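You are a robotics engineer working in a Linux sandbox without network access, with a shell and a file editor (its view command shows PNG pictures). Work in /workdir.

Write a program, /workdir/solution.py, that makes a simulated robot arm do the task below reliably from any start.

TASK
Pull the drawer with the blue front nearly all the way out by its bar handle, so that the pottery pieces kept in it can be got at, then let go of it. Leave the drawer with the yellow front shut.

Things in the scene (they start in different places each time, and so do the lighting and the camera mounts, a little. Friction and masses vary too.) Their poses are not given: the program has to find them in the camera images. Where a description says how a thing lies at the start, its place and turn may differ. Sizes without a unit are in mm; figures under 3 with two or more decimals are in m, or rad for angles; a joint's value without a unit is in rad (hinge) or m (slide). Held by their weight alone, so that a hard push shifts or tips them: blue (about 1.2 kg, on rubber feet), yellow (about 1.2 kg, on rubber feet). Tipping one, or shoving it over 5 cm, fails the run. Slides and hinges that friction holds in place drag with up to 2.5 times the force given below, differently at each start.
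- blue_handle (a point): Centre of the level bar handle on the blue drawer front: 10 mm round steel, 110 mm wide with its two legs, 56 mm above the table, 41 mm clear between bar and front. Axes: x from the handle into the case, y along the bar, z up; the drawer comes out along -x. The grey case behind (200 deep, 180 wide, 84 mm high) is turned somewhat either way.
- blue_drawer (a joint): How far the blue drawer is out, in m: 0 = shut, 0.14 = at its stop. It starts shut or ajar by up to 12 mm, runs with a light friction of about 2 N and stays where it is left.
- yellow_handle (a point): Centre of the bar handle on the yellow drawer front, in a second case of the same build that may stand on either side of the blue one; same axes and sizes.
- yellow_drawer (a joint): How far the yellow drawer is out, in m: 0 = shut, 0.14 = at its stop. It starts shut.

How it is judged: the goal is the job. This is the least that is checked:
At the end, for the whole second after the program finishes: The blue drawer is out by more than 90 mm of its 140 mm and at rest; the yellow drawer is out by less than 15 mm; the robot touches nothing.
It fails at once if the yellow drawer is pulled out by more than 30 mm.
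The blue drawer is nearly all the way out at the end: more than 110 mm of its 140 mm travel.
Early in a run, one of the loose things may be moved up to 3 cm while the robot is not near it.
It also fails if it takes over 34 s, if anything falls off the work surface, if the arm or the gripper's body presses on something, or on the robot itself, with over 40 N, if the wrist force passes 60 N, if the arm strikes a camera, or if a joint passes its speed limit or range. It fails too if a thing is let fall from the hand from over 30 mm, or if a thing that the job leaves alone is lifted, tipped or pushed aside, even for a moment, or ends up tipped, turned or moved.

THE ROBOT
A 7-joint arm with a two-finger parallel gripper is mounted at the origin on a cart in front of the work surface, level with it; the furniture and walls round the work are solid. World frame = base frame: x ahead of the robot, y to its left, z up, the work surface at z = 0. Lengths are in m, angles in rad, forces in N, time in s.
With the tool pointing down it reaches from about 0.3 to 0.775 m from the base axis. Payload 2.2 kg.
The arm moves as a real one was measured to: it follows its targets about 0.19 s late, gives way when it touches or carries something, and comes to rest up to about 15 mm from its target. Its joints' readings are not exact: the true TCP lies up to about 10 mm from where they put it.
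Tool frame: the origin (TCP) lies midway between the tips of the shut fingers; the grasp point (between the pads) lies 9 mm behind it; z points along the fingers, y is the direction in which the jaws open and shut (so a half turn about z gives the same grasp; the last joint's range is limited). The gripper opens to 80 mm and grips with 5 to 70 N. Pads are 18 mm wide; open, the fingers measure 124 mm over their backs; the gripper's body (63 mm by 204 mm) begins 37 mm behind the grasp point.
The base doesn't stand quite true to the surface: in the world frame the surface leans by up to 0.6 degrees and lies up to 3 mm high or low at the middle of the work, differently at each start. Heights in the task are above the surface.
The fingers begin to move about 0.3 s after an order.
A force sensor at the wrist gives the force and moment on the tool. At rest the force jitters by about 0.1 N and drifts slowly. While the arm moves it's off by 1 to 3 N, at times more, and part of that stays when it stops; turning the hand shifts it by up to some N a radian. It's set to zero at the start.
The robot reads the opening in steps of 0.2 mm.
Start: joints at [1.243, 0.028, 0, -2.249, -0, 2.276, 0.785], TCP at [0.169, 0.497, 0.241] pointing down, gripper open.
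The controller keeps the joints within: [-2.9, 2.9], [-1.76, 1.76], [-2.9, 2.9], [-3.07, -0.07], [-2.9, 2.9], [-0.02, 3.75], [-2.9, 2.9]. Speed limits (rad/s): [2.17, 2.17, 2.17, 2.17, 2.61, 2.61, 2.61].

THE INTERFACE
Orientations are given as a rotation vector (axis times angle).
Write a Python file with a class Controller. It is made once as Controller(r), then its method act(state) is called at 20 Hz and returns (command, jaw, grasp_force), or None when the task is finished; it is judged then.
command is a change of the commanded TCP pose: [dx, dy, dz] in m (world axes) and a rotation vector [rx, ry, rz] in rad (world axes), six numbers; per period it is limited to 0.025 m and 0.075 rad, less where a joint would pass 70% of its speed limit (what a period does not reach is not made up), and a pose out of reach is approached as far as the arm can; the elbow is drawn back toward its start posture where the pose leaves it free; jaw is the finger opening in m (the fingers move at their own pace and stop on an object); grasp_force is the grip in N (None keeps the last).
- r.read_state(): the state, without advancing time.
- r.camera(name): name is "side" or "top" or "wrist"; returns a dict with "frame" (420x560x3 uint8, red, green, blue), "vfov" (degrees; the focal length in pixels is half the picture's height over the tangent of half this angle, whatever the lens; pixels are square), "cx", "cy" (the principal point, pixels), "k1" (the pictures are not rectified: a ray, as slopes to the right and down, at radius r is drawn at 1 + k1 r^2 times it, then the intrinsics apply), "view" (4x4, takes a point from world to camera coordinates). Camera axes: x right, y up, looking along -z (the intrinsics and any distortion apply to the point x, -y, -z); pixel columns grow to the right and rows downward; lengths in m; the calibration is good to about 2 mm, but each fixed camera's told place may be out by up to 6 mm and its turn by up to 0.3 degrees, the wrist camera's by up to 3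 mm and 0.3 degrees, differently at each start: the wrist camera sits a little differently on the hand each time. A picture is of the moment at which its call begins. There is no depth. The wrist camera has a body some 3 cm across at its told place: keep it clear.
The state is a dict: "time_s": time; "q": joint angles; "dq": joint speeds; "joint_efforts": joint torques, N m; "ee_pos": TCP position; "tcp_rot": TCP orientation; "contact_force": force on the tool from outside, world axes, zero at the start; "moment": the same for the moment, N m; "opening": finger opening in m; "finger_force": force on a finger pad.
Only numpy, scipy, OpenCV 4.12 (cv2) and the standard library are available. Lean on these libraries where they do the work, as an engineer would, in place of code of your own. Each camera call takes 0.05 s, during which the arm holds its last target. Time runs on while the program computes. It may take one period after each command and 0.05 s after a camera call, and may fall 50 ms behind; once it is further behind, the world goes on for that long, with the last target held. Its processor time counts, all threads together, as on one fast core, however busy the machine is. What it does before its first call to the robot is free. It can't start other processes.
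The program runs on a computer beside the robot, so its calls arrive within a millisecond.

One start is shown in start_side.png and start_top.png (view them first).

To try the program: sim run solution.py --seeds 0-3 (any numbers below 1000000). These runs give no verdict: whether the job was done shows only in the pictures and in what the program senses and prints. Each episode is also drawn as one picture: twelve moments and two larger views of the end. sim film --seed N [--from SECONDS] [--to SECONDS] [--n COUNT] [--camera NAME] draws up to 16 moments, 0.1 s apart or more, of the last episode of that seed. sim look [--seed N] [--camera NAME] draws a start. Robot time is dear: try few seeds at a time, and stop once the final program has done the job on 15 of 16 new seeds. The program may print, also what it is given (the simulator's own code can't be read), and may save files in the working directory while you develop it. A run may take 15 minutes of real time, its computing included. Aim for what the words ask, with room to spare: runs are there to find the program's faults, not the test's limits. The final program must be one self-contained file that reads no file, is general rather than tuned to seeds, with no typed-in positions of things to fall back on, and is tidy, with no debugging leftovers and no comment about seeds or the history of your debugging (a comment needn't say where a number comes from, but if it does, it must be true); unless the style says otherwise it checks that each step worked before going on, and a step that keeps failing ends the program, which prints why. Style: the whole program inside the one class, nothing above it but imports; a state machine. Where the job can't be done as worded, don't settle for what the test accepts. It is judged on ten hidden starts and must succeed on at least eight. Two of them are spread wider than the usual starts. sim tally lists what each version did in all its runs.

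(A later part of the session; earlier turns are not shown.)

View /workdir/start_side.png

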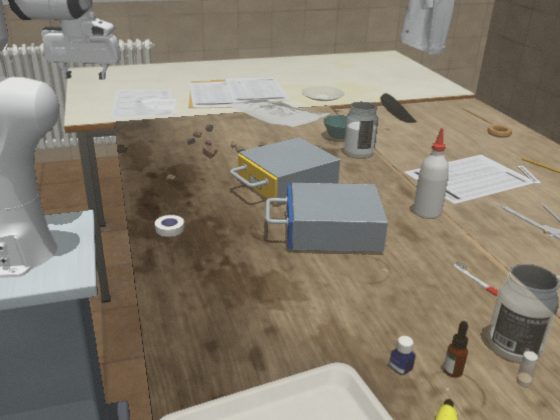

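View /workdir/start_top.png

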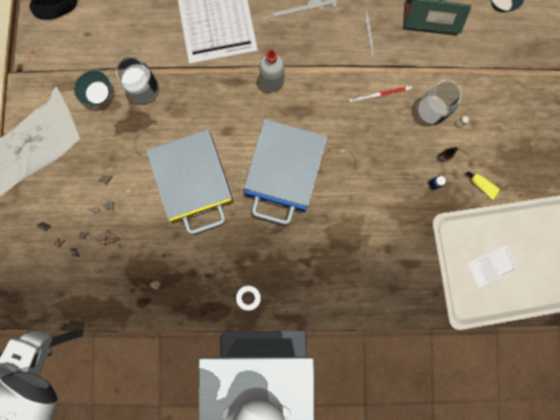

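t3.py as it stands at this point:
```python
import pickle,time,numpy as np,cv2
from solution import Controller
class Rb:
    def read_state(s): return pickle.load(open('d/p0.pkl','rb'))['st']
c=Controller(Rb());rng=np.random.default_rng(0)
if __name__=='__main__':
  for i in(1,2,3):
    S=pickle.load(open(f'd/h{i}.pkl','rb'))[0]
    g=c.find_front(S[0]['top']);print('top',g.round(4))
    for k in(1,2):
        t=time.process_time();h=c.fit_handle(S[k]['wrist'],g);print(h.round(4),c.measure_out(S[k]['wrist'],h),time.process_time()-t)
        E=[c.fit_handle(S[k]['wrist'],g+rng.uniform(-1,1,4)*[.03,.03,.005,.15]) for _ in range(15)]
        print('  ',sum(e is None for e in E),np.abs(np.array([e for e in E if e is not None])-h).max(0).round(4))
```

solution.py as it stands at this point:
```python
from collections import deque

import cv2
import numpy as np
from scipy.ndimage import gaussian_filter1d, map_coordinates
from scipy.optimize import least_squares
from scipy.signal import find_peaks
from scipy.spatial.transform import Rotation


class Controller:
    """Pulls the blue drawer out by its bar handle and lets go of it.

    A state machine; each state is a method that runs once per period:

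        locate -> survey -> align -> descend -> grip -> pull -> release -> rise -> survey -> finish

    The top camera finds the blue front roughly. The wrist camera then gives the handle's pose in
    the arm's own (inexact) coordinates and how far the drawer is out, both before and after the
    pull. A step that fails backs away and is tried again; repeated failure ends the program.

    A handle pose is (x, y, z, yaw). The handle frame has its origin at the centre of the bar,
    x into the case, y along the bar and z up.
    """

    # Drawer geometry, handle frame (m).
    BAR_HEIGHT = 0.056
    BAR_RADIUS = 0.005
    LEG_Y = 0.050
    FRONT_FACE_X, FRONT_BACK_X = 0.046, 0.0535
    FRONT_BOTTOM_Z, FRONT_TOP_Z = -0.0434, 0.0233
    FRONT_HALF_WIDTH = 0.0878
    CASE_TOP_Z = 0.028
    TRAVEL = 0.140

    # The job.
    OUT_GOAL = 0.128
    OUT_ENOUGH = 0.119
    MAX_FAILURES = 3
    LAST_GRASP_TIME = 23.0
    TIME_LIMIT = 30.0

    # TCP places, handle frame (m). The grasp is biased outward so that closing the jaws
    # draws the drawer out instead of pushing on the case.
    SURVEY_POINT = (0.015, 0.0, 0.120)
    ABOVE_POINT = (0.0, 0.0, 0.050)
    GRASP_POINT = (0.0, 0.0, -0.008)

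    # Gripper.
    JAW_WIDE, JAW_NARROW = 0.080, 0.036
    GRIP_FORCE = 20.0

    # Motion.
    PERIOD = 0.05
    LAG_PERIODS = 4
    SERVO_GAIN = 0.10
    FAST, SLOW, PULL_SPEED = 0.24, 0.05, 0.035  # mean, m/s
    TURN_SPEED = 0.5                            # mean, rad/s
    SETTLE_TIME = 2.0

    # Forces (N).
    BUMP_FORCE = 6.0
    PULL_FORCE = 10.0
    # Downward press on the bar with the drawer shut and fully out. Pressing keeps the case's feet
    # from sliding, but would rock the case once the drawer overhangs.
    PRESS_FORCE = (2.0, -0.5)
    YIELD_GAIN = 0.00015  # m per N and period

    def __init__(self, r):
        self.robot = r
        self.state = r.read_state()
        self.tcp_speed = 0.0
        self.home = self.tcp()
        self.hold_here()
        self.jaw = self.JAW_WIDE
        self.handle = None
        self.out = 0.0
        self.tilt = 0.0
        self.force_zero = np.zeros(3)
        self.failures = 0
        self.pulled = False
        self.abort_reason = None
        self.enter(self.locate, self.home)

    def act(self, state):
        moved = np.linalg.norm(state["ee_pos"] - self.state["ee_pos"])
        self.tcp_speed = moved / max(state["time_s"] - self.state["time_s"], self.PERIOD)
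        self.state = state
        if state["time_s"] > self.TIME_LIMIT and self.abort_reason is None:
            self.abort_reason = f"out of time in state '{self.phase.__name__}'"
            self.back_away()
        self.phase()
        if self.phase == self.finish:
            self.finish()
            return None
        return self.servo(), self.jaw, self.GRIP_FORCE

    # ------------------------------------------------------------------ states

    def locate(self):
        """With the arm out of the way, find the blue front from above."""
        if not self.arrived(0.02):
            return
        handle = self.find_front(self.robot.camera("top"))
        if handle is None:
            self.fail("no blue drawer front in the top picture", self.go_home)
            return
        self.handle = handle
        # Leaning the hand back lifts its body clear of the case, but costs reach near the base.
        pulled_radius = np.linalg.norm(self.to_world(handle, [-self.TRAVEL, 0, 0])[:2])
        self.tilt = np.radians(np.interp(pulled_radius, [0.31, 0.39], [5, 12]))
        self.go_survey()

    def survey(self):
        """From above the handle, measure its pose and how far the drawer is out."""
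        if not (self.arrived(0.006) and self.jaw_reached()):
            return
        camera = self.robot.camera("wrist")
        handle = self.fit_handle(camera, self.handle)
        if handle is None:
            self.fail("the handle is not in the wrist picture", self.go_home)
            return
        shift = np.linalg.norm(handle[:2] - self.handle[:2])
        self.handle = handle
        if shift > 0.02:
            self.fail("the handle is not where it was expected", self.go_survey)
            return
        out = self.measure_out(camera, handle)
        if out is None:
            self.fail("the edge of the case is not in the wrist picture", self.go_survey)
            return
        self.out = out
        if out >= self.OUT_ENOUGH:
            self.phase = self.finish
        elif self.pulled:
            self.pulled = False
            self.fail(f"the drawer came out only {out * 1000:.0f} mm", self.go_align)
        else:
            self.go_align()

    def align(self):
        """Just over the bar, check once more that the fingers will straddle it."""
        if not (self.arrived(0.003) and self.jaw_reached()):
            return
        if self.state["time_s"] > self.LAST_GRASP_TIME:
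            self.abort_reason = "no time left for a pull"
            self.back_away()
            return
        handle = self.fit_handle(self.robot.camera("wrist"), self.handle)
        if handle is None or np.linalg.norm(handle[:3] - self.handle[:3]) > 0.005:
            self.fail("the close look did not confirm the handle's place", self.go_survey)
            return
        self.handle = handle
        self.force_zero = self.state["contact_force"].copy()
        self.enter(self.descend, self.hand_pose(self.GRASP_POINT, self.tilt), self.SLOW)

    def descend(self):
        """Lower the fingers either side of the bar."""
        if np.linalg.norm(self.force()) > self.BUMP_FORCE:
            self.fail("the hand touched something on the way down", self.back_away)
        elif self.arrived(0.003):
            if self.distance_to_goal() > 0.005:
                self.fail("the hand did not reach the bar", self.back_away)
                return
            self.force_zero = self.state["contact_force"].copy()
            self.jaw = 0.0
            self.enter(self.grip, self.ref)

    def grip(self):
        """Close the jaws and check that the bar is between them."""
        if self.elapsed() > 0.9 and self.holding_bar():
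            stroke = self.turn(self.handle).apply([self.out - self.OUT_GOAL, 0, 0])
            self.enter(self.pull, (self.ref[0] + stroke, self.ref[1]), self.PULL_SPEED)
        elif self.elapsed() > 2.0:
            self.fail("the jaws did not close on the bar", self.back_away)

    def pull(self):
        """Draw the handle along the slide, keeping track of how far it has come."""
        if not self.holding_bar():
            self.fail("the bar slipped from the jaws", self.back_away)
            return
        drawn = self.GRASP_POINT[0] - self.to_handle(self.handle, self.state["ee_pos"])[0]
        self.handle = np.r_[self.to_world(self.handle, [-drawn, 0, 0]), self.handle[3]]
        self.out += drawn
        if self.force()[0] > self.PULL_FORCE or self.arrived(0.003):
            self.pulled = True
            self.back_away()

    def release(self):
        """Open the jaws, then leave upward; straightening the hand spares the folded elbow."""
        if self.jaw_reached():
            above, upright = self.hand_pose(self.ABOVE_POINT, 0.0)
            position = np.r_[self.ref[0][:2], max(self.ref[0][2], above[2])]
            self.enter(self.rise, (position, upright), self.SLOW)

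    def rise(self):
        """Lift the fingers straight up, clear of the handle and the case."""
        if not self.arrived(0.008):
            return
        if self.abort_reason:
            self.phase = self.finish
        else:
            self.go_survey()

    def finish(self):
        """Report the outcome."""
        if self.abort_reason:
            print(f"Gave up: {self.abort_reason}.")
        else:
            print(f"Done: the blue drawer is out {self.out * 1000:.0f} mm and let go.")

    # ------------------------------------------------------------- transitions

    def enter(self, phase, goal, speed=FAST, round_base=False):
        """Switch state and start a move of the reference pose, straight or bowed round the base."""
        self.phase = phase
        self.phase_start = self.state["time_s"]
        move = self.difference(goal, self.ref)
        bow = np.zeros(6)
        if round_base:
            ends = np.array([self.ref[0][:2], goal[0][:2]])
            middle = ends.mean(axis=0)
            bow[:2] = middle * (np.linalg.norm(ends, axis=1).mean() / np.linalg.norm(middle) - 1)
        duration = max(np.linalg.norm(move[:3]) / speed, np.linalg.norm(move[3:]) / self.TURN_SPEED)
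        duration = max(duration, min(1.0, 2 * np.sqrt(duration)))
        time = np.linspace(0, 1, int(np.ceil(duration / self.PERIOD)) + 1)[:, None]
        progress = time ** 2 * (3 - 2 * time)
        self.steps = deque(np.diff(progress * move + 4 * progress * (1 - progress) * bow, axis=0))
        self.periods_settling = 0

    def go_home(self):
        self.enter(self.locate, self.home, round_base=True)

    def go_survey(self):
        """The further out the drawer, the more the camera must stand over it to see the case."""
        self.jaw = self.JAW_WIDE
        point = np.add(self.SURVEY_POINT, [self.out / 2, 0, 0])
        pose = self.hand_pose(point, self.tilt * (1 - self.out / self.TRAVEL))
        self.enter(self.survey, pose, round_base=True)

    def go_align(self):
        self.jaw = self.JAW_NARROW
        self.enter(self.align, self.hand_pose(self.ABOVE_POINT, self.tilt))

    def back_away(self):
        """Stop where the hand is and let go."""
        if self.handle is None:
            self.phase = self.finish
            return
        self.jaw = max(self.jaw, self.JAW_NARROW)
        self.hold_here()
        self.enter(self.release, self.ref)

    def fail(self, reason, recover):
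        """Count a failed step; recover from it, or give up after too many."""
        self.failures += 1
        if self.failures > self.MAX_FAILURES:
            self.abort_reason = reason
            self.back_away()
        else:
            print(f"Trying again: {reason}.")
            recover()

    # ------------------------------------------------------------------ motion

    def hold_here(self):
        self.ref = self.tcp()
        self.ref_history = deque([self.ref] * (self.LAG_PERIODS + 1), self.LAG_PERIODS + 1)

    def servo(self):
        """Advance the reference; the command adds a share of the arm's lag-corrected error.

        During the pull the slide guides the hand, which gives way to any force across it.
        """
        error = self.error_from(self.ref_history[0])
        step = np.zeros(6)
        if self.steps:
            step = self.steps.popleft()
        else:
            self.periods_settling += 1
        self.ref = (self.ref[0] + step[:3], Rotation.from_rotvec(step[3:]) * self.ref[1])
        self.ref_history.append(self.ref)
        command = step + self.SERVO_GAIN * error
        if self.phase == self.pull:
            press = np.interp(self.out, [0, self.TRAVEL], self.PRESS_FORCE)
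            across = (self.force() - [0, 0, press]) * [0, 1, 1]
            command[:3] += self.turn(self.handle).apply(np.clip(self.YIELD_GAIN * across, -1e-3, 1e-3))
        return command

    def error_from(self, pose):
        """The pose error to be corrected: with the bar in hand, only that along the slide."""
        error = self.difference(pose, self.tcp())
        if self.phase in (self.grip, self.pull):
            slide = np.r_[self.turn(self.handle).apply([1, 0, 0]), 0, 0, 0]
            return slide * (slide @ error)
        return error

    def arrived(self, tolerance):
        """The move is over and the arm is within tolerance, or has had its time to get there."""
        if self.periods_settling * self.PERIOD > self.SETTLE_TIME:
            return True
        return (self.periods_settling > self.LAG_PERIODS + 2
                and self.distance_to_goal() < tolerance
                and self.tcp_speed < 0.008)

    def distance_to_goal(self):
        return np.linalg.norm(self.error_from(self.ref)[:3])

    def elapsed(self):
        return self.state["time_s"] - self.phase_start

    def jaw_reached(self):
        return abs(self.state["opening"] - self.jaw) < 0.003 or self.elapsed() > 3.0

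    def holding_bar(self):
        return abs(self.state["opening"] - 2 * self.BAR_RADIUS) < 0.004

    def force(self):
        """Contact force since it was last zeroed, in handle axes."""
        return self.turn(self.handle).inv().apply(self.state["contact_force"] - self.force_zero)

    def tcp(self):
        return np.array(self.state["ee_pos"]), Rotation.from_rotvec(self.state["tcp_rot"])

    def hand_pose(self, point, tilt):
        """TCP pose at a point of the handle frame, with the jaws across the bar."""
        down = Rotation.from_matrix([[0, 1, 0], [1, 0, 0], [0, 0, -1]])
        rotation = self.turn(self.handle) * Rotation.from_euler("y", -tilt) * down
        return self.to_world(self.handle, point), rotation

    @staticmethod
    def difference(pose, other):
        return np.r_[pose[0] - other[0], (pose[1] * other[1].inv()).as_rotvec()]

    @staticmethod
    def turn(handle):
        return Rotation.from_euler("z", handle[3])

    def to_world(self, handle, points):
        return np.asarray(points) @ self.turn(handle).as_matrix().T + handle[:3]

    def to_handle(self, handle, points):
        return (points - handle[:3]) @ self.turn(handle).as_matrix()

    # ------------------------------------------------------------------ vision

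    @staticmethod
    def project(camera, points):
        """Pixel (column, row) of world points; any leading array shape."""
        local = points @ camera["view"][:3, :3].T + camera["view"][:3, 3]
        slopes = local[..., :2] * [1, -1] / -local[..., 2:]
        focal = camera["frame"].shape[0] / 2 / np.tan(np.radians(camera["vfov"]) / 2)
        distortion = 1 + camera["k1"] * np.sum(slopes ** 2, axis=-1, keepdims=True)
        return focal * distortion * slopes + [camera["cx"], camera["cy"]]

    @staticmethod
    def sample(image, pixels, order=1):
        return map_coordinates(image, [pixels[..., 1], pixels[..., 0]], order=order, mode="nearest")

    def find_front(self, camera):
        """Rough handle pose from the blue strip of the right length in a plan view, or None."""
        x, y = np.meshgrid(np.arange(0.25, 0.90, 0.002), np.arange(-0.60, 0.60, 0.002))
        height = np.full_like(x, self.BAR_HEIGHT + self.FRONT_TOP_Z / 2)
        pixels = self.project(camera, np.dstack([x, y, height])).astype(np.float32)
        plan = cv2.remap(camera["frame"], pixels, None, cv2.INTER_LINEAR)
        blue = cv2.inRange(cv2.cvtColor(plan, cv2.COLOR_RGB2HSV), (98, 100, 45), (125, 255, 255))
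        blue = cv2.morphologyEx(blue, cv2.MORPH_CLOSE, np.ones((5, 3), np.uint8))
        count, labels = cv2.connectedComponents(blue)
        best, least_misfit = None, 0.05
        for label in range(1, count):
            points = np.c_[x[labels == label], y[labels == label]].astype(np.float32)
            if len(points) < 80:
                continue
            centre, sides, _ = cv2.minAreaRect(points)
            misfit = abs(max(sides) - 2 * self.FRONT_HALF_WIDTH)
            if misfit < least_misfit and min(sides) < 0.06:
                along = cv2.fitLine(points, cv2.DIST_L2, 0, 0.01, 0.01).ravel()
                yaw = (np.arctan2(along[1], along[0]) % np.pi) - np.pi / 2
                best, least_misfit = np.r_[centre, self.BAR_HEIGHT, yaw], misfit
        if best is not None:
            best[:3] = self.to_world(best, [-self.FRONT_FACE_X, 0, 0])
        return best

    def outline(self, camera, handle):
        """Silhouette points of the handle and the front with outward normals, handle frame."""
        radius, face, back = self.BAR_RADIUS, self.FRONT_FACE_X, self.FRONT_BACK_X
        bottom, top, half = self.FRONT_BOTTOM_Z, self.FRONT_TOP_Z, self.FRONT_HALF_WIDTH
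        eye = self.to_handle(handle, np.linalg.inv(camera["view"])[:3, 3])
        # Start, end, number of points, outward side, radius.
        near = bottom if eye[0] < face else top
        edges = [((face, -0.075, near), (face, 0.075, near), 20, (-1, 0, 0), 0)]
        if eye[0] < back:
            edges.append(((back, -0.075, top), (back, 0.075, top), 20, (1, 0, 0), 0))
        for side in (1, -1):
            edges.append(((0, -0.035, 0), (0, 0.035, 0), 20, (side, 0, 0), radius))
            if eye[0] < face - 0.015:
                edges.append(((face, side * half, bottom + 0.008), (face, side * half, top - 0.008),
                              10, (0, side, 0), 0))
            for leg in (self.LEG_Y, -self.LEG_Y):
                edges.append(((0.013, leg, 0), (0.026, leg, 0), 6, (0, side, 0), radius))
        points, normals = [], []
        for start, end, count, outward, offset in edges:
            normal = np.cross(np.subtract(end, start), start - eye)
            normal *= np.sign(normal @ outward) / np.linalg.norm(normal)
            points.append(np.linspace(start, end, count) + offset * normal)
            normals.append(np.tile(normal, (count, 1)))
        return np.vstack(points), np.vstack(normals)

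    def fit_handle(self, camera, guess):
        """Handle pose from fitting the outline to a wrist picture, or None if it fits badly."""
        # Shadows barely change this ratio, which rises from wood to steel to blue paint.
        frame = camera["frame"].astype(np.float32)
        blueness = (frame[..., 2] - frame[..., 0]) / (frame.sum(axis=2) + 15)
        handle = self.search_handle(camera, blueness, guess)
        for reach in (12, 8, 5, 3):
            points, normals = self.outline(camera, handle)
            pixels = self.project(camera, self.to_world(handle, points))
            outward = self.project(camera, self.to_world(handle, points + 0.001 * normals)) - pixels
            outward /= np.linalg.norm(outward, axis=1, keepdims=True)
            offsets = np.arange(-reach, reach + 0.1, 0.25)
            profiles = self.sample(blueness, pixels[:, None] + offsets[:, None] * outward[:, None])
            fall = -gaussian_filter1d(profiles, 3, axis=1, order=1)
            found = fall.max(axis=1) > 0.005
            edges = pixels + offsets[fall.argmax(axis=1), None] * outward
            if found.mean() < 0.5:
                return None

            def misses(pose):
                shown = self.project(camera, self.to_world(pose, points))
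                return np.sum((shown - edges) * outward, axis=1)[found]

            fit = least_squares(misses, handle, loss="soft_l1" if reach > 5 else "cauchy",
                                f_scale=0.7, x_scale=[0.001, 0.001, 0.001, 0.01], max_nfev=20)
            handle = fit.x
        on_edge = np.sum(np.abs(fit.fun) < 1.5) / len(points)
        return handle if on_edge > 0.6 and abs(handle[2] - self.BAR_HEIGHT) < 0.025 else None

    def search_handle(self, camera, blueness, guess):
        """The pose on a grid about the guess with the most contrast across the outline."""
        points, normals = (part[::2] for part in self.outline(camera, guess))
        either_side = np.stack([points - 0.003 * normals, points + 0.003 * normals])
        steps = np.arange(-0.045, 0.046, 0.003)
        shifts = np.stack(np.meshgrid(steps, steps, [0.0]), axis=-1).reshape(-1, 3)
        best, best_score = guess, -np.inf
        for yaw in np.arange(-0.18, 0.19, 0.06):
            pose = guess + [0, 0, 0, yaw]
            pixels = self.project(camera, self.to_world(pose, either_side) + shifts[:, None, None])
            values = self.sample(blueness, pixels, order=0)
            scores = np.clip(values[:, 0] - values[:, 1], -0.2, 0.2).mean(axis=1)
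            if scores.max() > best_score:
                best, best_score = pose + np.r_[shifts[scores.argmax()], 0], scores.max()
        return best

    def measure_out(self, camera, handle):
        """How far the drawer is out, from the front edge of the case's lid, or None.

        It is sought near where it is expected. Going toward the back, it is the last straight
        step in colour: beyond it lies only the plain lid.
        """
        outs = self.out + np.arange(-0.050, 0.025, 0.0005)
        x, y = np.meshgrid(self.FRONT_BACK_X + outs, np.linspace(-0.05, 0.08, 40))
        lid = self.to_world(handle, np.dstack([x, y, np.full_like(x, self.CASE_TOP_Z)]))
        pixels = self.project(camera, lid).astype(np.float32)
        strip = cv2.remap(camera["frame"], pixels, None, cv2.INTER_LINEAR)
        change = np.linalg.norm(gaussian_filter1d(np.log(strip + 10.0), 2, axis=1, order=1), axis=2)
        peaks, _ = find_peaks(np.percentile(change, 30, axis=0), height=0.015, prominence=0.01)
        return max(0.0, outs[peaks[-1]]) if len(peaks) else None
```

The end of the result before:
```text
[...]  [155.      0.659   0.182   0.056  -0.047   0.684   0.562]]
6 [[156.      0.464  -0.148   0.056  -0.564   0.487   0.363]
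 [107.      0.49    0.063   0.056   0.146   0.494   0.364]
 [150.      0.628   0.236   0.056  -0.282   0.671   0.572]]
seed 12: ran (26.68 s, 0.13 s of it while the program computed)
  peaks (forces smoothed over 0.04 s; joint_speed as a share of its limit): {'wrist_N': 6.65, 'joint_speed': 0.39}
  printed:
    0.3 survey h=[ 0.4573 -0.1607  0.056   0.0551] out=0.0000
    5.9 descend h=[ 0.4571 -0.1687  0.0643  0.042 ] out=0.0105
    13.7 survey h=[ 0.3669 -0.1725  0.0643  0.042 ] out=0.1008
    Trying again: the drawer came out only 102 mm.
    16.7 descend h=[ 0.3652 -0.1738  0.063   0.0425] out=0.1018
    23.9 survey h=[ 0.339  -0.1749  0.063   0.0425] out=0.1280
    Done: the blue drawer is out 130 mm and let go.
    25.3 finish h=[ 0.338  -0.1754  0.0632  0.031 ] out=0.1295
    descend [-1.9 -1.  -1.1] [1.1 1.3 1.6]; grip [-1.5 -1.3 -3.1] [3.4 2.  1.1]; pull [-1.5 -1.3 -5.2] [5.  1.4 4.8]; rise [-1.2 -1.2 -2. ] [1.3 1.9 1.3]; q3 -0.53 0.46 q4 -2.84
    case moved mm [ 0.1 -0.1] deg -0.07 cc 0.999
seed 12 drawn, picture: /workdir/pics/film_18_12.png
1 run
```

```bash
cd /workdir; cat > t7.py <<'E'
import pickle,glob,numpy as np,cv2
from t3 import c
from scipy.spatial.distance import cdist
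src=open('solution.py').read().replace("(98, 100, 45), (125, 255, 255)","(21, 130, 130), (35, 255, 255)")
ns={};exec(src,ns);k=ns['Controller'](c.robot)
cam=dict(pickle.load(open('d/p0.pkl','rb'))['top']);D=[]
def rect(h,x0,x1,w):
    x,y=np.meshgrid(np.linspace(x0,x1,40),np.linspace(-w,w,20));return c.to_world(h,np.dstack([x,y,0*x]).reshape(-1,3))[:,:2]
fs=sorted(glob.glob('pics/look_*'),key=lambda f:int(f[10:-4]))[-70:]
for s,p in zip(range(100,170),fs):
    cam['frame']=cv2.imread(p)[...,::-1].copy();h=c.find_front(cam);y=k.find_front(cam)
    if y is None: print('noyellow',s);continue
    D.append((cdist(rect(h,-.235,-.04,.032),rect(y,.046,.254,.09)).min(),cdist(rect(h,-.235,-.04,.032),rect(y,-.005,.046,.055)).min(),s,h[3],y[3]))
np.set_printoptions(suppress=True,precision=3);D=np.array(D);print(D[D[:,0].argsort()][:6]);print((abs(D[:,3])>.4).sum())
S=[int(s) for s in D[D[:,0].argsort()][:4,2]]+[100,156,143,116]
I=[cv2.imread(fs[s-100])[40:340,80:480] for s in S];cv2.imwrite('m.png',np.vstack([np.hstack(I[:4]),np.hstack(I[4:])]))
E
python3 t7.py
```

View /workdir/m.png

```text
noyellow 106
noyellow 135
noyellow 146
noyellow 153
noyellow 162
noyellow 166
[[  0.085   0.11  163.      0.338   0.155]
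 [  0.091   0.114 138.      0.487   0.26 ]
 [  0.103   0.14  123.     -0.23   -0.325]
 [  0.115   0.137 136.      0.028   0.012]
 [  0.131   0.12  113.      0.409  -0.365]
 [  0.149   0.185 149.      0.215   0.354]]
10
```

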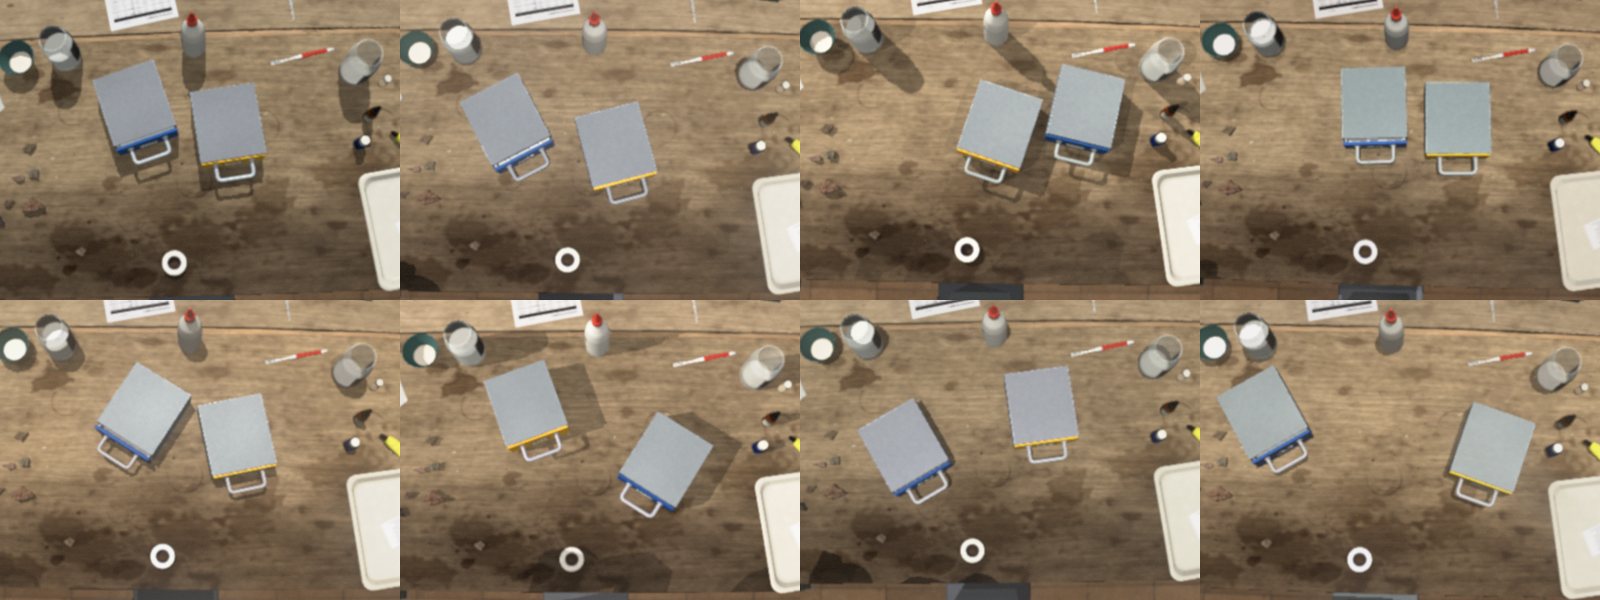

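```bash
cd /workdir; sed -n 1,345p solution.py; for s in 100 156 138; do sim run dbg.py --seeds $s | grep -v -e drawn -e '^1 run'; done
```

```text
from collections import deque

import cv2
import numpy as np
from scipy.ndimage import gaussian_filter1d, map_coordinates
from scipy.optimize import least_squares
from scipy.signal import find_peaks
from scipy.spatial.transform import Rotation


class Controller:
    """Pulls the blue drawer out by its bar handle and lets go of it.

    A state machine; each state is a method that runs once per period:

        locate -> survey -> align -> descend -> grip -> pull -> release -> rise -> survey -> finish

    The top camera finds the blue front roughly. The wrist camera then gives the handle's pose in
    the arm's own (inexact) coordinates and how far the drawer is out, both before and after the
    pull. A step that fails backs away and is tried again; repeated failure ends the program.

    A handle pose is (x, y, z, yaw). The handle frame has its origin at the centre of the bar,
    x into the case, y along the bar and z up.
    """

    # Drawer geometry, handle frame (m).
    BAR_HEIGHT = 0.056
    BAR_RADIUS = 0.005
    LEG_Y = 0.050
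    FRONT_FACE_X, FRONT_BACK_X = 0.046, 0.0535
    FRONT_BOTTOM_Z, FRONT_TOP_Z = -0.0434, 0.0233
    FRONT_HALF_WIDTH = 0.0878
    CASE_TOP_Z = 0.028
    TRAVEL = 0.140

    # The job.
    OUT_GOAL = 0.128
    OUT_ENOUGH = 0.119
    MAX_FAILURES = 3
    LAST_GRASP_TIME = 23.0
    TIME_LIMIT = 30.0

    # TCP places, handle frame (m). The grasp is biased outward so that closing the jaws
    # draws the drawer out instead of pushing on the case.
    SURVEY_POINT = (0.015, 0.0, 0.120)
    ABOVE_POINT = (0.0, 0.0, 0.050)
    GRASP_POINT = (0.0, 0.0, -0.008)

    # Gripper.
    JAW_WIDE, JAW_NARROW = 0.080, 0.036
    GRIP_FORCE = 20.0

    # Motion.
    PERIOD = 0.05
    LAG_PERIODS = 4
    SERVO_GAIN = 0.10
    FAST, SLOW, PULL_SPEED = 0.24, 0.05, 0.035  # mean, m/s
    TURN_SPEED = 0.5                            # mean, rad/s
    SETTLE_TIME = 2.0

    # Forces (N).
    BUMP_FORCE = 6.0
    PULL_FORCE = 10.0
    # Downward press on the bar with the drawer shut and fully out. Pressing keeps the case's feet
    # from sliding, but would rock the case once the drawer overhangs.
    PRESS_FORCE = (2.0, -0.5)
    YIELD_GAIN = 0.00015  # m per N and period

    def __init__(self, r):
        self.robot = r
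        self.state = r.read_state()
        self.tcp_speed = 0.0
        self.home = self.tcp()
        self.hold_here()
        self.jaw = self.JAW_WIDE
        self.handle = None
        self.out = 0.0
        self.tilt = 0.0
        self.force_zero = np.zeros(3)
        self.failures = 0
        self.pulled = False
        self.abort_reason = None
        self.enter(self.locate, self.home)

    def act(self, state):
        moved = np.linalg.norm(state["ee_pos"] - self.state["ee_pos"])
        self.tcp_speed = moved / max(state["time_s"] - self.state["time_s"], self.PERIOD)
        self.state = state
        if state["time_s"] > self.TIME_LIMIT and self.abort_reason is None:
            self.abort_reason = f"out of time in state '{self.phase.__name__}'"
            self.back_away()
        self.phase()
        if self.phase == self.finish:
            self.finish()
            return None
        return self.servo(), self.jaw, self.GRIP_FORCE

    # ------------------------------------------------------------------ states

    def locate(self):
        """With the arm out of the way, find the blue front from above."""
        if not self.arrived(0.02):
            return
        handle = self.find_front(self.robot.camera("top"))
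        if handle is None:
            self.fail("no blue drawer front in the top picture", self.go_home)
            return
        self.handle = handle
        # Leaning the hand back lifts its body clear of the case, but costs reach near the base.
        pulled_radius = np.linalg.norm(self.to_world(handle, [-self.TRAVEL, 0, 0])[:2])
        self.tilt = np.radians(np.interp(pulled_radius, [0.31, 0.39], [5, 12]))
        self.go_survey()

    def survey(self):
        """From above the handle, measure its pose and how far the drawer is out."""
        if not (self.arrived(0.006) and self.jaw_reached()):
            return
        camera = self.robot.camera("wrist")
        handle = self.fit_handle(camera, self.handle)
        if handle is None:
            self.fail("the handle is not in the wrist picture", self.go_home)
            return
        shift = np.linalg.norm(handle[:2] - self.handle[:2])
        self.handle = handle
        if shift > 0.02:
            self.fail("the handle is not where it was expected", self.go_survey)
            return
        out = self.measure_out(camera, handle)
        if out is None:
            self.fail("the edge of the case is not in the wrist picture", self.go_survey)
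            return
        self.out = out
        if out >= self.OUT_ENOUGH:
            self.phase = self.finish
        elif self.pulled:
            self.pulled = False
            self.fail(f"the drawer came out only {out * 1000:.0f} mm", self.go_align)
        else:
            self.go_align()

    def align(self):
        """Just over the bar, check once more that the fingers will straddle it."""
        if not (self.arrived(0.003) and self.jaw_reached()):
            return
        if self.state["time_s"] > self.LAST_GRASP_TIME:
            self.abort_reason = "no time left for a pull"
            self.back_away()
            return
        handle = self.fit_handle(self.robot.camera("wrist"), self.handle)
        if handle is None or np.linalg.norm(handle[:3] - self.handle[:3]) > 0.005:
            self.fail("the close look did not confirm the handle's place", self.go_survey)
            return
        self.handle = handle
        self.force_zero = self.state["contact_force"].copy()
        self.enter(self.descend, self.hand_pose(self.GRASP_POINT, self.tilt), self.SLOW)

    def descend(self):
        """Lower the fingers either side of the bar."""
        if np.linalg.norm(self.force()) > self.BUMP_FORCE:
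            self.fail("the hand touched something on the way down", self.back_away)
        elif self.arrived(0.003):
            if self.distance_to_goal() > 0.005:
                self.fail("the hand did not reach the bar", self.back_away)
                return
            self.force_zero = self.state["contact_force"].copy()
            self.jaw = 0.0
            self.enter(self.grip, self.ref)

    def grip(self):
        """Close the jaws and check that the bar is between them."""
        if self.elapsed() > 0.9 and self.holding_bar():
            stroke = self.turn(self.handle).apply([self.out - self.OUT_GOAL, 0, 0])
            self.enter(self.pull, (self.ref[0] + stroke, self.ref[1]), self.PULL_SPEED)
        elif self.elapsed() > 2.0:
            self.fail("the jaws did not close on the bar", self.back_away)

    def pull(self):
        """Draw the handle along the slide, keeping track of how far it has come."""
        if not self.holding_bar():
            self.fail("the bar slipped from the jaws", self.back_away)
            return
        drawn = self.GRASP_POINT[0] - self.to_handle(self.handle, self.state["ee_pos"])[0]
        self.handle = np.r_[self.to_world(self.handle, [-drawn, 0, 0]), self.handle[3]]
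        self.out += drawn
        if self.force()[0] > self.PULL_FORCE or self.arrived(0.003):
            self.pulled = True
            self.back_away()

    def release(self):
        """Open the jaws, then leave upward; straightening the hand spares the folded elbow."""
        if self.jaw_reached():
            above, upright = self.hand_pose(self.ABOVE_POINT, 0.0)
            position = np.r_[self.ref[0][:2], max(self.ref[0][2], above[2])]
            self.enter(self.rise, (position, upright), self.SLOW)

    def rise(self):
        """Lift the fingers straight up, clear of the handle and the case."""
        if not self.arrived(0.008):
            return
        if self.abort_reason:
            self.phase = self.finish
        else:
            self.go_survey()

    def finish(self):
        """Report the outcome."""
        if self.abort_reason:
            print(f"Gave up: {self.abort_reason}.")
        else:
            print(f"Done: the blue drawer is out {self.out * 1000:.0f} mm and let go.")

    # ------------------------------------------------------------- transitions

    def enter(self, phase, goal, speed=FAST, round_base=False):
        """Switch state and start a move of the reference pose, straight or bowed round the base."""
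        self.phase = phase
        self.phase_start = self.state["time_s"]
        move = self.difference(goal, self.ref)
        bow = np.zeros(6)
        if round_base:
            ends = np.array([self.ref[0][:2], goal[0][:2]])
            middle = ends.mean(axis=0)
            bow[:2] = middle * (np.linalg.norm(ends, axis=1).mean() / np.linalg.norm(middle) - 1)
        duration = max(np.linalg.norm(move[:3]) / speed, np.linalg.norm(move[3:]) / self.TURN_SPEED)
        duration = max(duration, min(1.0, 2 * np.sqrt(duration)))
        time = np.linspace(0, 1, int(np.ceil(duration / self.PERIOD)) + 1)[:, None]
        progress = time ** 2 * (3 - 2 * time)
        self.steps = deque(np.diff(progress * move + 4 * progress * (1 - progress) * bow, axis=0))
        self.periods_settling = 0

    def go_home(self):
        self.enter(self.locate, self.home, round_base=True)

    def go_survey(self):
        """The further out the drawer, the more the camera must stand over it to see the case."""
        self.jaw = self.JAW_WIDE
        point = np.add(self.SURVEY_POINT, [self.out / 2, 0, 0])
        pose = self.hand_pose(point, self.tilt * (1 - self.out / self.TRAVEL))
        self.enter(self.survey, pose, round_base=True)

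    def go_align(self):
        self.jaw = self.JAW_NARROW
        self.enter(self.align, self.hand_pose(self.ABOVE_POINT, self.tilt))

    def back_away(self):
        """Stop where the hand is and let go."""
        if self.handle is None:
            self.phase = self.finish
            return
        self.jaw = max(self.jaw, self.JAW_NARROW)
        self.hold_here()
        self.enter(self.release, self.ref)

    def fail(self, reason, recover):
        """Count a failed step; recover from it, or give up after too many."""
        self.failures += 1
        if self.failures > self.MAX_FAILURES:
            self.abort_reason = reason
            self.back_away()
        else:
            print(f"Trying again: {reason}.")
            recover()

    # ------------------------------------------------------------------ motion

    def hold_here(self):
        self.ref = self.tcp()
        self.ref_history = deque([self.ref] * (self.LAG_PERIODS + 1), self.LAG_PERIODS + 1)

    def servo(self):
        """Advance the reference; the command adds a share of the arm's lag-corrected error.

        During the pull the slide guides the hand, which gives way to any force across it.
        """
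        error = self.error_from(self.ref_history[0])
        step = np.zeros(6)
        if self.steps:
            step = self.steps.popleft()
        else:
            self.periods_settling += 1
        self.ref = (self.ref[0] + step[:3], Rotation.from_rotvec(step[3:]) * self.ref[1])
        self.ref_history.append(self.ref)
        command = step + self.SERVO_GAIN * error
        if self.phase == self.pull:
            press = np.interp(self.out, [0, self.TRAVEL], self.PRESS_FORCE)
            across = (self.force() - [0, 0, press]) * [0, 1, 1]
            command[:3] += self.turn(self.handle).apply(np.clip(self.YIELD_GAIN * across, -1e-3, 1e-3))
        return command

    def error_from(self, pose):
        """The pose error to be corrected: with the bar in hand, only that along the slide."""
        error = self.difference(pose, self.tcp())
        if self.phase in (self.grip, self.pull):
            slide = np.r_[self.turn(self.handle).apply([1, 0, 0]), 0, 0, 0]
            return slide * (slide @ error)
        return error

    def arrived(self, tolerance):
        """The move is over and the arm is within tolerance, or has had its time to get there."""
        if self.periods_settling * self.PERIOD > self.SETTLE_TIME:
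            return True
        return (self.periods_settling > self.LAG_PERIODS + 2
                and self.distance_to_goal() < tolerance
                and self.tcp_speed < 0.008)

    def distance_to_goal(self):
        return np.linalg.norm(self.error_from(self.ref)[:3])

    def elapsed(self):
        return self.state["time_s"] - self.phase_start

    def jaw_reached(self):
        return abs(self.state["opening"] - self.jaw) < 0.003 or self.elapsed() > 3.0

    def holding_bar(self):
        return abs(self.state["opening"] - 2 * self.BAR_RADIUS) < 0.004

    def force(self):
        """Contact force since it was last zeroed, in handle axes."""
        return self.turn(self.handle).inv().apply(self.state["contact_force"] - self.force_zero)

    def tcp(self):
        return np.array(self.state["ee_pos"]), Rotation.from_rotvec(self.state["tcp_rot"])

    def hand_pose(self, point, tilt):
        """TCP pose at a point of the handle frame, with the jaws across the bar."""
        down = Rotation.from_matrix([[0, 1, 0], [1, 0, 0], [0, 0, -1]])
        rotation = self.turn(self.handle) * Rotation.from_euler("y", -tilt) * down
        return self.to_world(self.handle, point), rotation

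    @staticmethod
    def difference(pose, other):
        return np.r_[pose[0] - other[0], (pose[1] * other[1].inv()).as_rotvec()]

    @staticmethod
    def turn(handle):
        return Rotation.from_euler("z", handle[3])

    def to_world(self, handle, points):
        return np.asarray(points) @ self.turn(handle).as_matrix().T + handle[:3]

    def to_handle(self, handle, points):
        return (points - handle[:3]) @ self.turn(handle).as_matrix()

    # ------------------------------------------------------------------ vision
seed 100: ran (16.04 s, 0.19 s of it while the program computed)
  peaks (forces smoothed over 0.04 s; joint_speed as a share of its limit): {'wrist_N': 6.02, 'joint_speed': 0.19}
  printed:
    0.3 survey h=[ 0.5869  0.1485  0.056  -0.5602] out=0.0000
    4.7 descend h=[ 0.5914  0.1591  0.0616 -0.5767] out=0.0105
    13.3 survey h=[ 0.4929  0.2232  0.0616 -0.5767] out=0.1280
    Done: the blue drawer is out 130 mm and let go.
    14.6 finish h=[ 0.4929  0.2201  0.0594 -0.5782] out=0.1300
    descend [-1.2 -1.2 -0.4] [0.9 0.6 1.1]; grip [-0.3 -1.3 -0.2] [2.8 0.1 1.8]; pull [-0.4 -3.4 -0.6] [5.1 0.8 4.2]; rise [-1.  -0.8 -2.3] [1.6 1.5 0.3]; q3 -0.3 0.0 q4 -2.32
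    case moved mm [-0.   0.1] deg -0.03 cc 1.0
seed 156: ran (17.66 s, 0.16 s of it while the program computed)
  peaks (forces smoothed over 0.04 s; joint_speed as a share of its limit): {'wrist_N': 6.08, 'joint_speed': 0.24}
  printed:
    0.3 survey h=[ 0.4656 -0.1672  0.056  -0.5641] out=0.0000
    6.1 descend h=[ 0.4679 -0.1615  0.0613 -0.5775] out=0.0000
    14.9 survey h=[ 0.3602 -0.0913  0.0613 -0.5775] out=0.1285
    Done: the blue drawer is out 134 mm and let go.
    16.3 finish h=[ 0.3596 -0.0929  0.058  -0.5816] out=0.1335
    descend [-1.9  0.  -1.3] [0.7 2.1 0.8]; grip [-0.3 -0.4 -0.3] [0.1 0.  0.1]; pull [-0.6 -2.1 -1.4] [4.6 1.4 5.8]; rise [-1.3 -1.2 -1.5] [1.2 1.  1.3]; q3 -0.49 0.0 q4 -2.89
    case moved mm [0. 0.] deg 0.01 cc 1.0
seed 138: ran (16.95 s, 0.3 s of it while the program computed)
  peaks (forces smoothed over 0.04 s; joint_speed as a share of its limit): {'wrist_N': 6.04, 'joint_speed': 0.5}
  printed:
    0.3 survey h=[0.5643 0.1128 0.056  0.497 ] out=0.0000
    5.4 descend h=[0.5618 0.1148 0.0578 0.4752] out=0.0095
    13.9 survey h=[0.4558 0.0603 0.0578 0.4752] out=0.1287
    Done: the blue drawer is out 133 mm and let go.
    15.6 finish h=[0.4519 0.0563 0.059  0.4673] out=0.1327
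    descend [-1.1 -0.7 -0.8] [0.9 1.5 1.1]; grip [-1.4 -0.7 -1.3] [2.5 0.8 1.2]; pull [-1.  -1.4 -0.9] [3.6 1.4 5.6]; rise [-1.1 -0.8 -1.1] [1.2 0.9 0.7]; q3 -0.23 0.28 q4 -2.64
    case moved mm [-0.   0.1] deg -0.06 cc 1.0
```

```bash
cd /workdir; sim run solution.py --seeds 2000-2007 | grep -v -e drawn -e printed: | sed 's/(forces.*limit)//'
```

```text
seed 2000: ran (18.41 s, 0.31 s of it while the program computed)
  peaks : {'wrist_N': 4.7, 'joint_speed': 0.29}
    Done: the blue drawer is out 132 mm and let go.
seed 2001: ran (17.83 s, 0.28 s of it while the program computed)
  peaks : {'wrist_N': 5.88, 'joint_speed': 0.33}
    Done: the blue drawer is out 132 mm and let go.
seed 2002: ran (18.28 s, 0.43 s of it while the program computed)
  peaks : {'wrist_N': 6.41, 'joint_speed': 0.34}
    Done: the blue drawer is out 131 mm and let go.
seed 2003: ran (18.22 s, 0.37 s of it while the program computed)
  peaks : {'wrist_N': 5.62, 'joint_speed': 0.32}
    Done: the blue drawer is out 132 mm and let go.
seed 2004: ran (18.66 s, 0.56 s of it while the program computed)
  peaks : {'wrist_N': 6.95, 'joint_speed': 0.39}
    Done: the blue drawer is out 129 mm and let go.
seed 2005: ran (17.43 s, 0.23 s of it while the program computed)
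  peaks : {'wrist_N': 5.46, 'joint_speed': 0.4}
    Done: the blue drawer is out 131 mm and let go.
seed 2006: ran (15.97 s, 0.28 s of it while the program computed)
  peaks : {'wrist_N': 6.72, 'joint_speed': 0.24}
    Done: the blue drawer is out 132 mm and let go.
seed 2007: ran (17.85 s, 0.05 s of it while the program computed)
  peaks : {'wrist_N': 5.94, 'joint_speed': 0.36}
    Done: the blue drawer is out 128 mm and let go.
8 run
```

```bash
cd /workdir; sim tally; ls -lt pics | head -12; ls -l solution.py
```

```text
version 1, probe.py: 1 runs, on seeds 0; peak wrist force 0 N, highest fall 0 mm, largest shift of a thing to be left alone 0 mm
version 2, probe.py: 3 runs, on seeds 3-4,6; peak wrist force 2 N, highest fall 0 mm, largest shift of a thing to be left alone 0 mm
version 3, dbg.py: 2 runs, on seeds 6-7; peak wrist force 5 N, highest fall 0 mm, largest shift of a thing to be left alone 131 mm
version 4, dbg.py: 4 runs, on seeds 0-1,3,7; peak wrist force 7 N, highest fall 0 mm, largest shift of a thing to be left alone 136 mm
version 5, dbg.py: 2 runs, on seeds 1,3; peak wrist force 5 N, highest fall 0 mm, largest shift of a thing to be left alone 131 mm
version 6, dbg.py: 8 runs, on seeds 8-12,100,138,156; peak wrist force 7 N, highest fall 0 mm, largest shift of a thing to be left alone 131 mm
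version 7, dbg2.py: 1 runs, on seeds 12; peak wrist force 7 N, highest fall 0 mm, largest shift of a thing to be left alone 120 mm
version 8, solution.py as it stands: 8 runs, on seeds 2000-2007; peak wrist force 7 N, highest fall 0 mm, largest shift of a thing to be left alone 131 mm
total 53672
-rw-r--r-- 1 agent agent 1027754 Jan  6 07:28 film_29_2007.png
-rw-r--r-- 1 agent agent  995187 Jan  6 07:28 film_29_2006.png
-rw-r--r-- 1 agent agent  994104 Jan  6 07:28 film_29_2005.png
-rw-r--r-- 1 agent agent  998764 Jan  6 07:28 film_29_2004.png
-rw-r--r-- 1 agent agent 1021632 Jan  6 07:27 film_29_2003.png
-rw-r--r-- 1 agent agent  979557 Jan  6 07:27 film_29_2002.png
-rw-r--r-- 1 agent agent  962444 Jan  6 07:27 film_29_2001.png
-rw-r--r-- 1 agent agent  958077 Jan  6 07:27 film_29_2000.png
-rw-r--r-- 1 agent agent  889581 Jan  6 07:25 film_21_138.png
-rw-r--r-- 1 agent agent  986732 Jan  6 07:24 film_20_156.png
-rw-r--r-- 1 agent agent 1007568 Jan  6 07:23 film_19_100.png
-rw-r--r-- 1 agent agent 21195 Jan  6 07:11 solution.py
```

```bash
cd /workdir; cat > t8.py <<'E'
import cv2,glob,sys,subprocess,numpy as np
I=[]
for s in sys.argv[1:]:
    p=subprocess.run(f'sim look --seed {s} --camera top',shell=True,capture_output=True,text=True).stdout.split()[-1]
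    e=cv2.resize(cv2.imread(glob.glob(f'pics/film_*_{s}.png')[-1])[675:,600:],(560,420),interpolation=cv2.INTER_AREA)
    I.append(np.hstack([cv2.imread(p)[30:340,40:520],e[30:340,40:520]]))
cv2.imwrite('m.png',np.vstack([np.hstack(I[i:i+2]) for i in range(0,len(I),2)]))
E
python3 t8.py $(seq 2000 2007)
```

View /workdir/m.png

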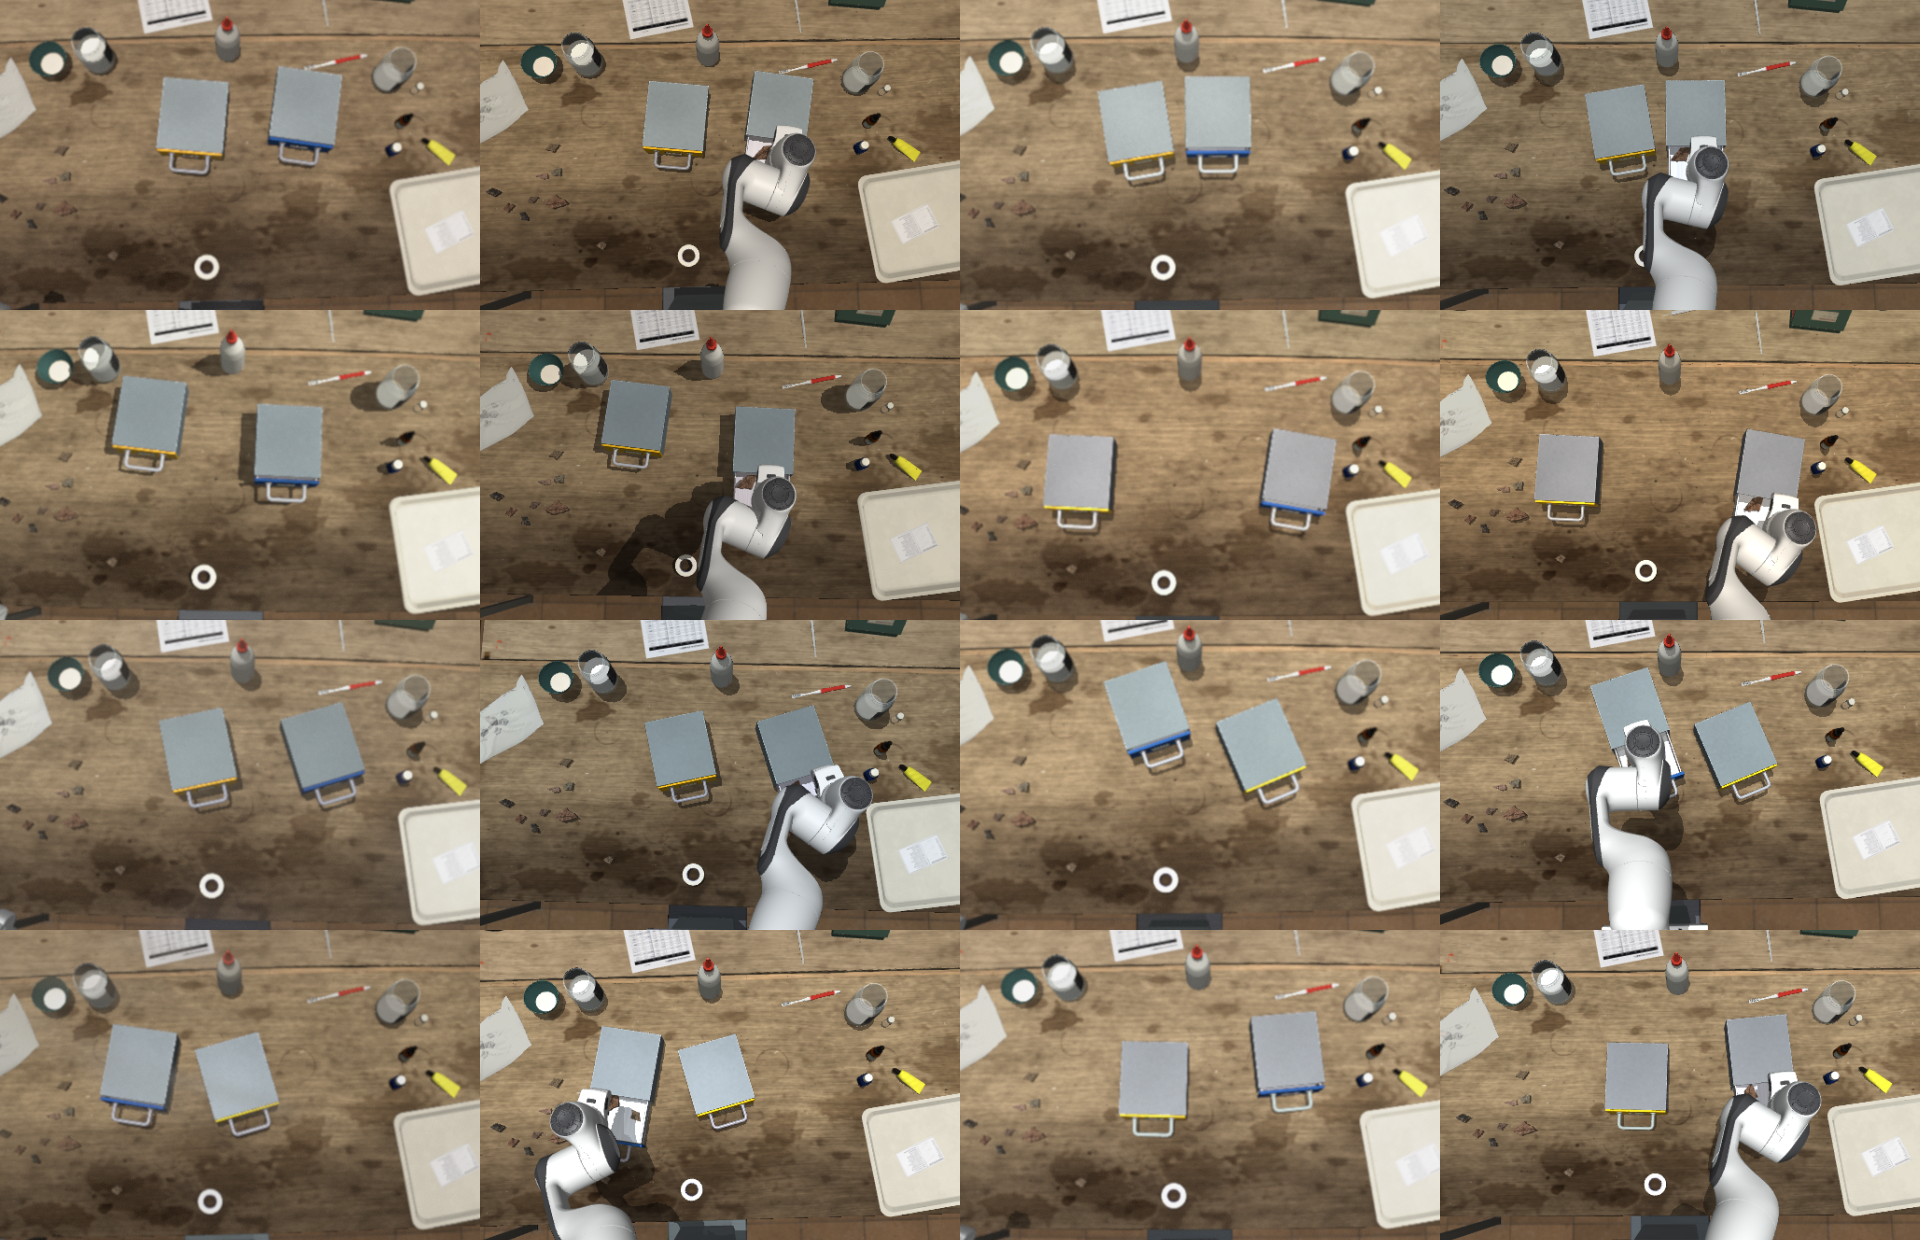

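```bash
cd /workdir; sim run solution.py --seeds 2008-2015 | grep -v -e drawn -e printed: | sed 's/(forces.*limit)//'; sim tally | tail -1; python3 -c "
import cv2,glob,numpy as np
I=[cv2.resize(cv2.imread(glob.glob(f'pics/film_*_{s}.png')[-1])[675:],None,fx=.7,fy=.7,interpolation=cv2.INTER_AREA) for s in range(2008,2016)]
cv2.imwrite('m.png',np.vstack([np.hstack(I[i:i+2]) for i in range(0,8,2)]))"
```

View /workdir/m.png

```text
seed 2008: ran (18.66 s, 0.46 s of it while the program computed)
  peaks : {'wrist_N': 4.33, 'joint_speed': 0.27}
    Done: the blue drawer is out 131 mm and let go.
seed 2009: ran (16.28 s, 0.33 s of it while the program computed)
  peaks : {'wrist_N': 5.0, 'joint_speed': 0.37}
    Done: the blue drawer is out 131 mm and let go.
seed 2010: ran (16.63 s, 0.43 s of it while the program computed)
  peaks : {'wrist_N': 5.09, 'joint_speed': 0.29}
    Done: the blue drawer is out 132 mm and let go.
seed 2011: ran (17.79 s, 0.24 s of it while the program computed)
  peaks : {'wrist_N': 6.24, 'joint_speed': 0.41}
    Done: the blue drawer is out 129 mm and let go.
seed 2012: ran (16.24 s, 0.14 s of it while the program computed)
  peaks : {'wrist_N': 5.85, 'joint_speed': 0.35}
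    Done: the blue drawer is out 131 mm and let go.
seed 2013: ran (18.17 s, 0.17 s of it while the program computed)
  peaks : {'wrist_N': 7.09, 'joint_speed': 0.42}
    Done: the blue drawer is out 126 mm and let go.
seed 2014: ran (16.47 s, 0.17 s of it while the program computed)
  peaks : {'wrist_N': 4.48, 'joint_speed': 0.27}
    Done: the blue drawer is out 132 mm and let go.
seed 2015: ran (17.59 s, 0.14 s of it while the program computed)
  peaks : {'wrist_N': 6.41, 'joint_speed': 0.41}
    Done: the blue drawer is out 129 mm and let go.
8 run
version 8, solution.py as it stands: 16 runs, on seeds 2000-2015; peak wrist force 7 N, highest fall 0 mm, largest shift of a thing to be left alone 132 mm
```

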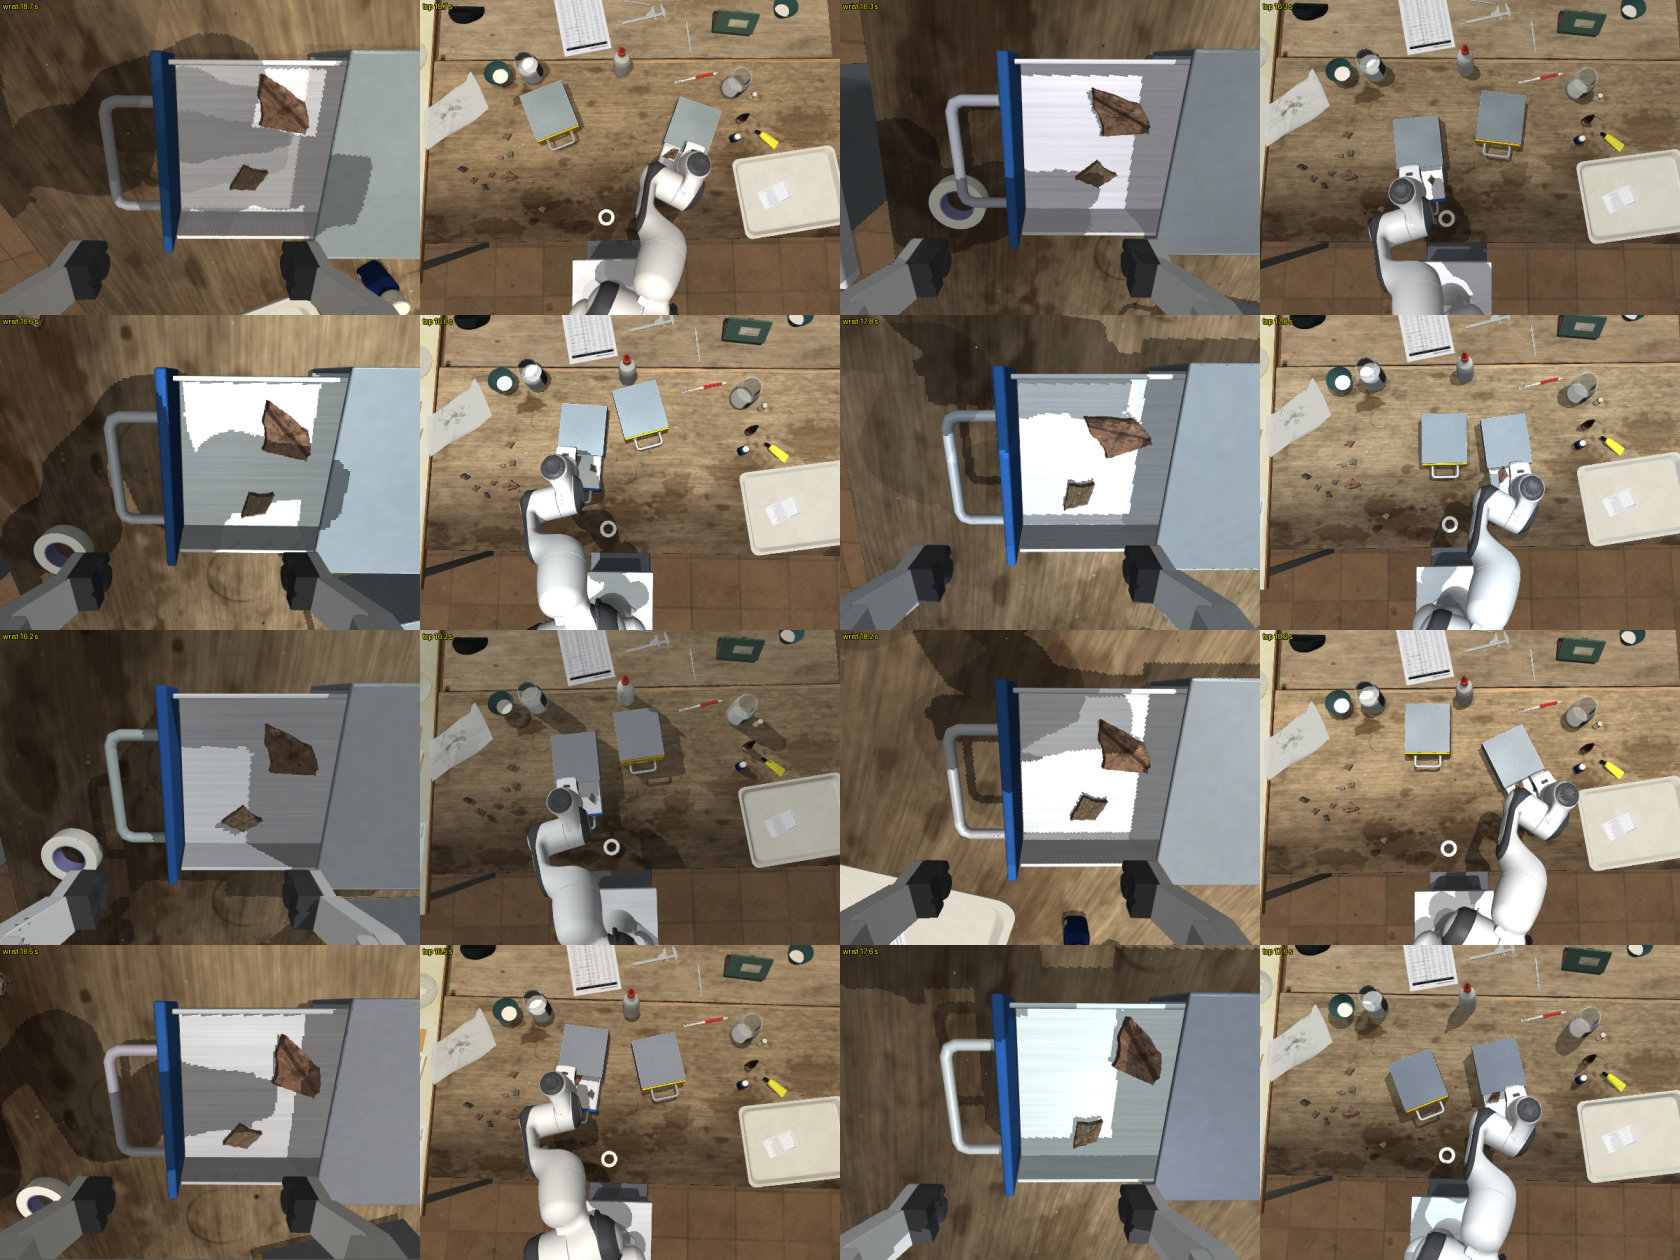

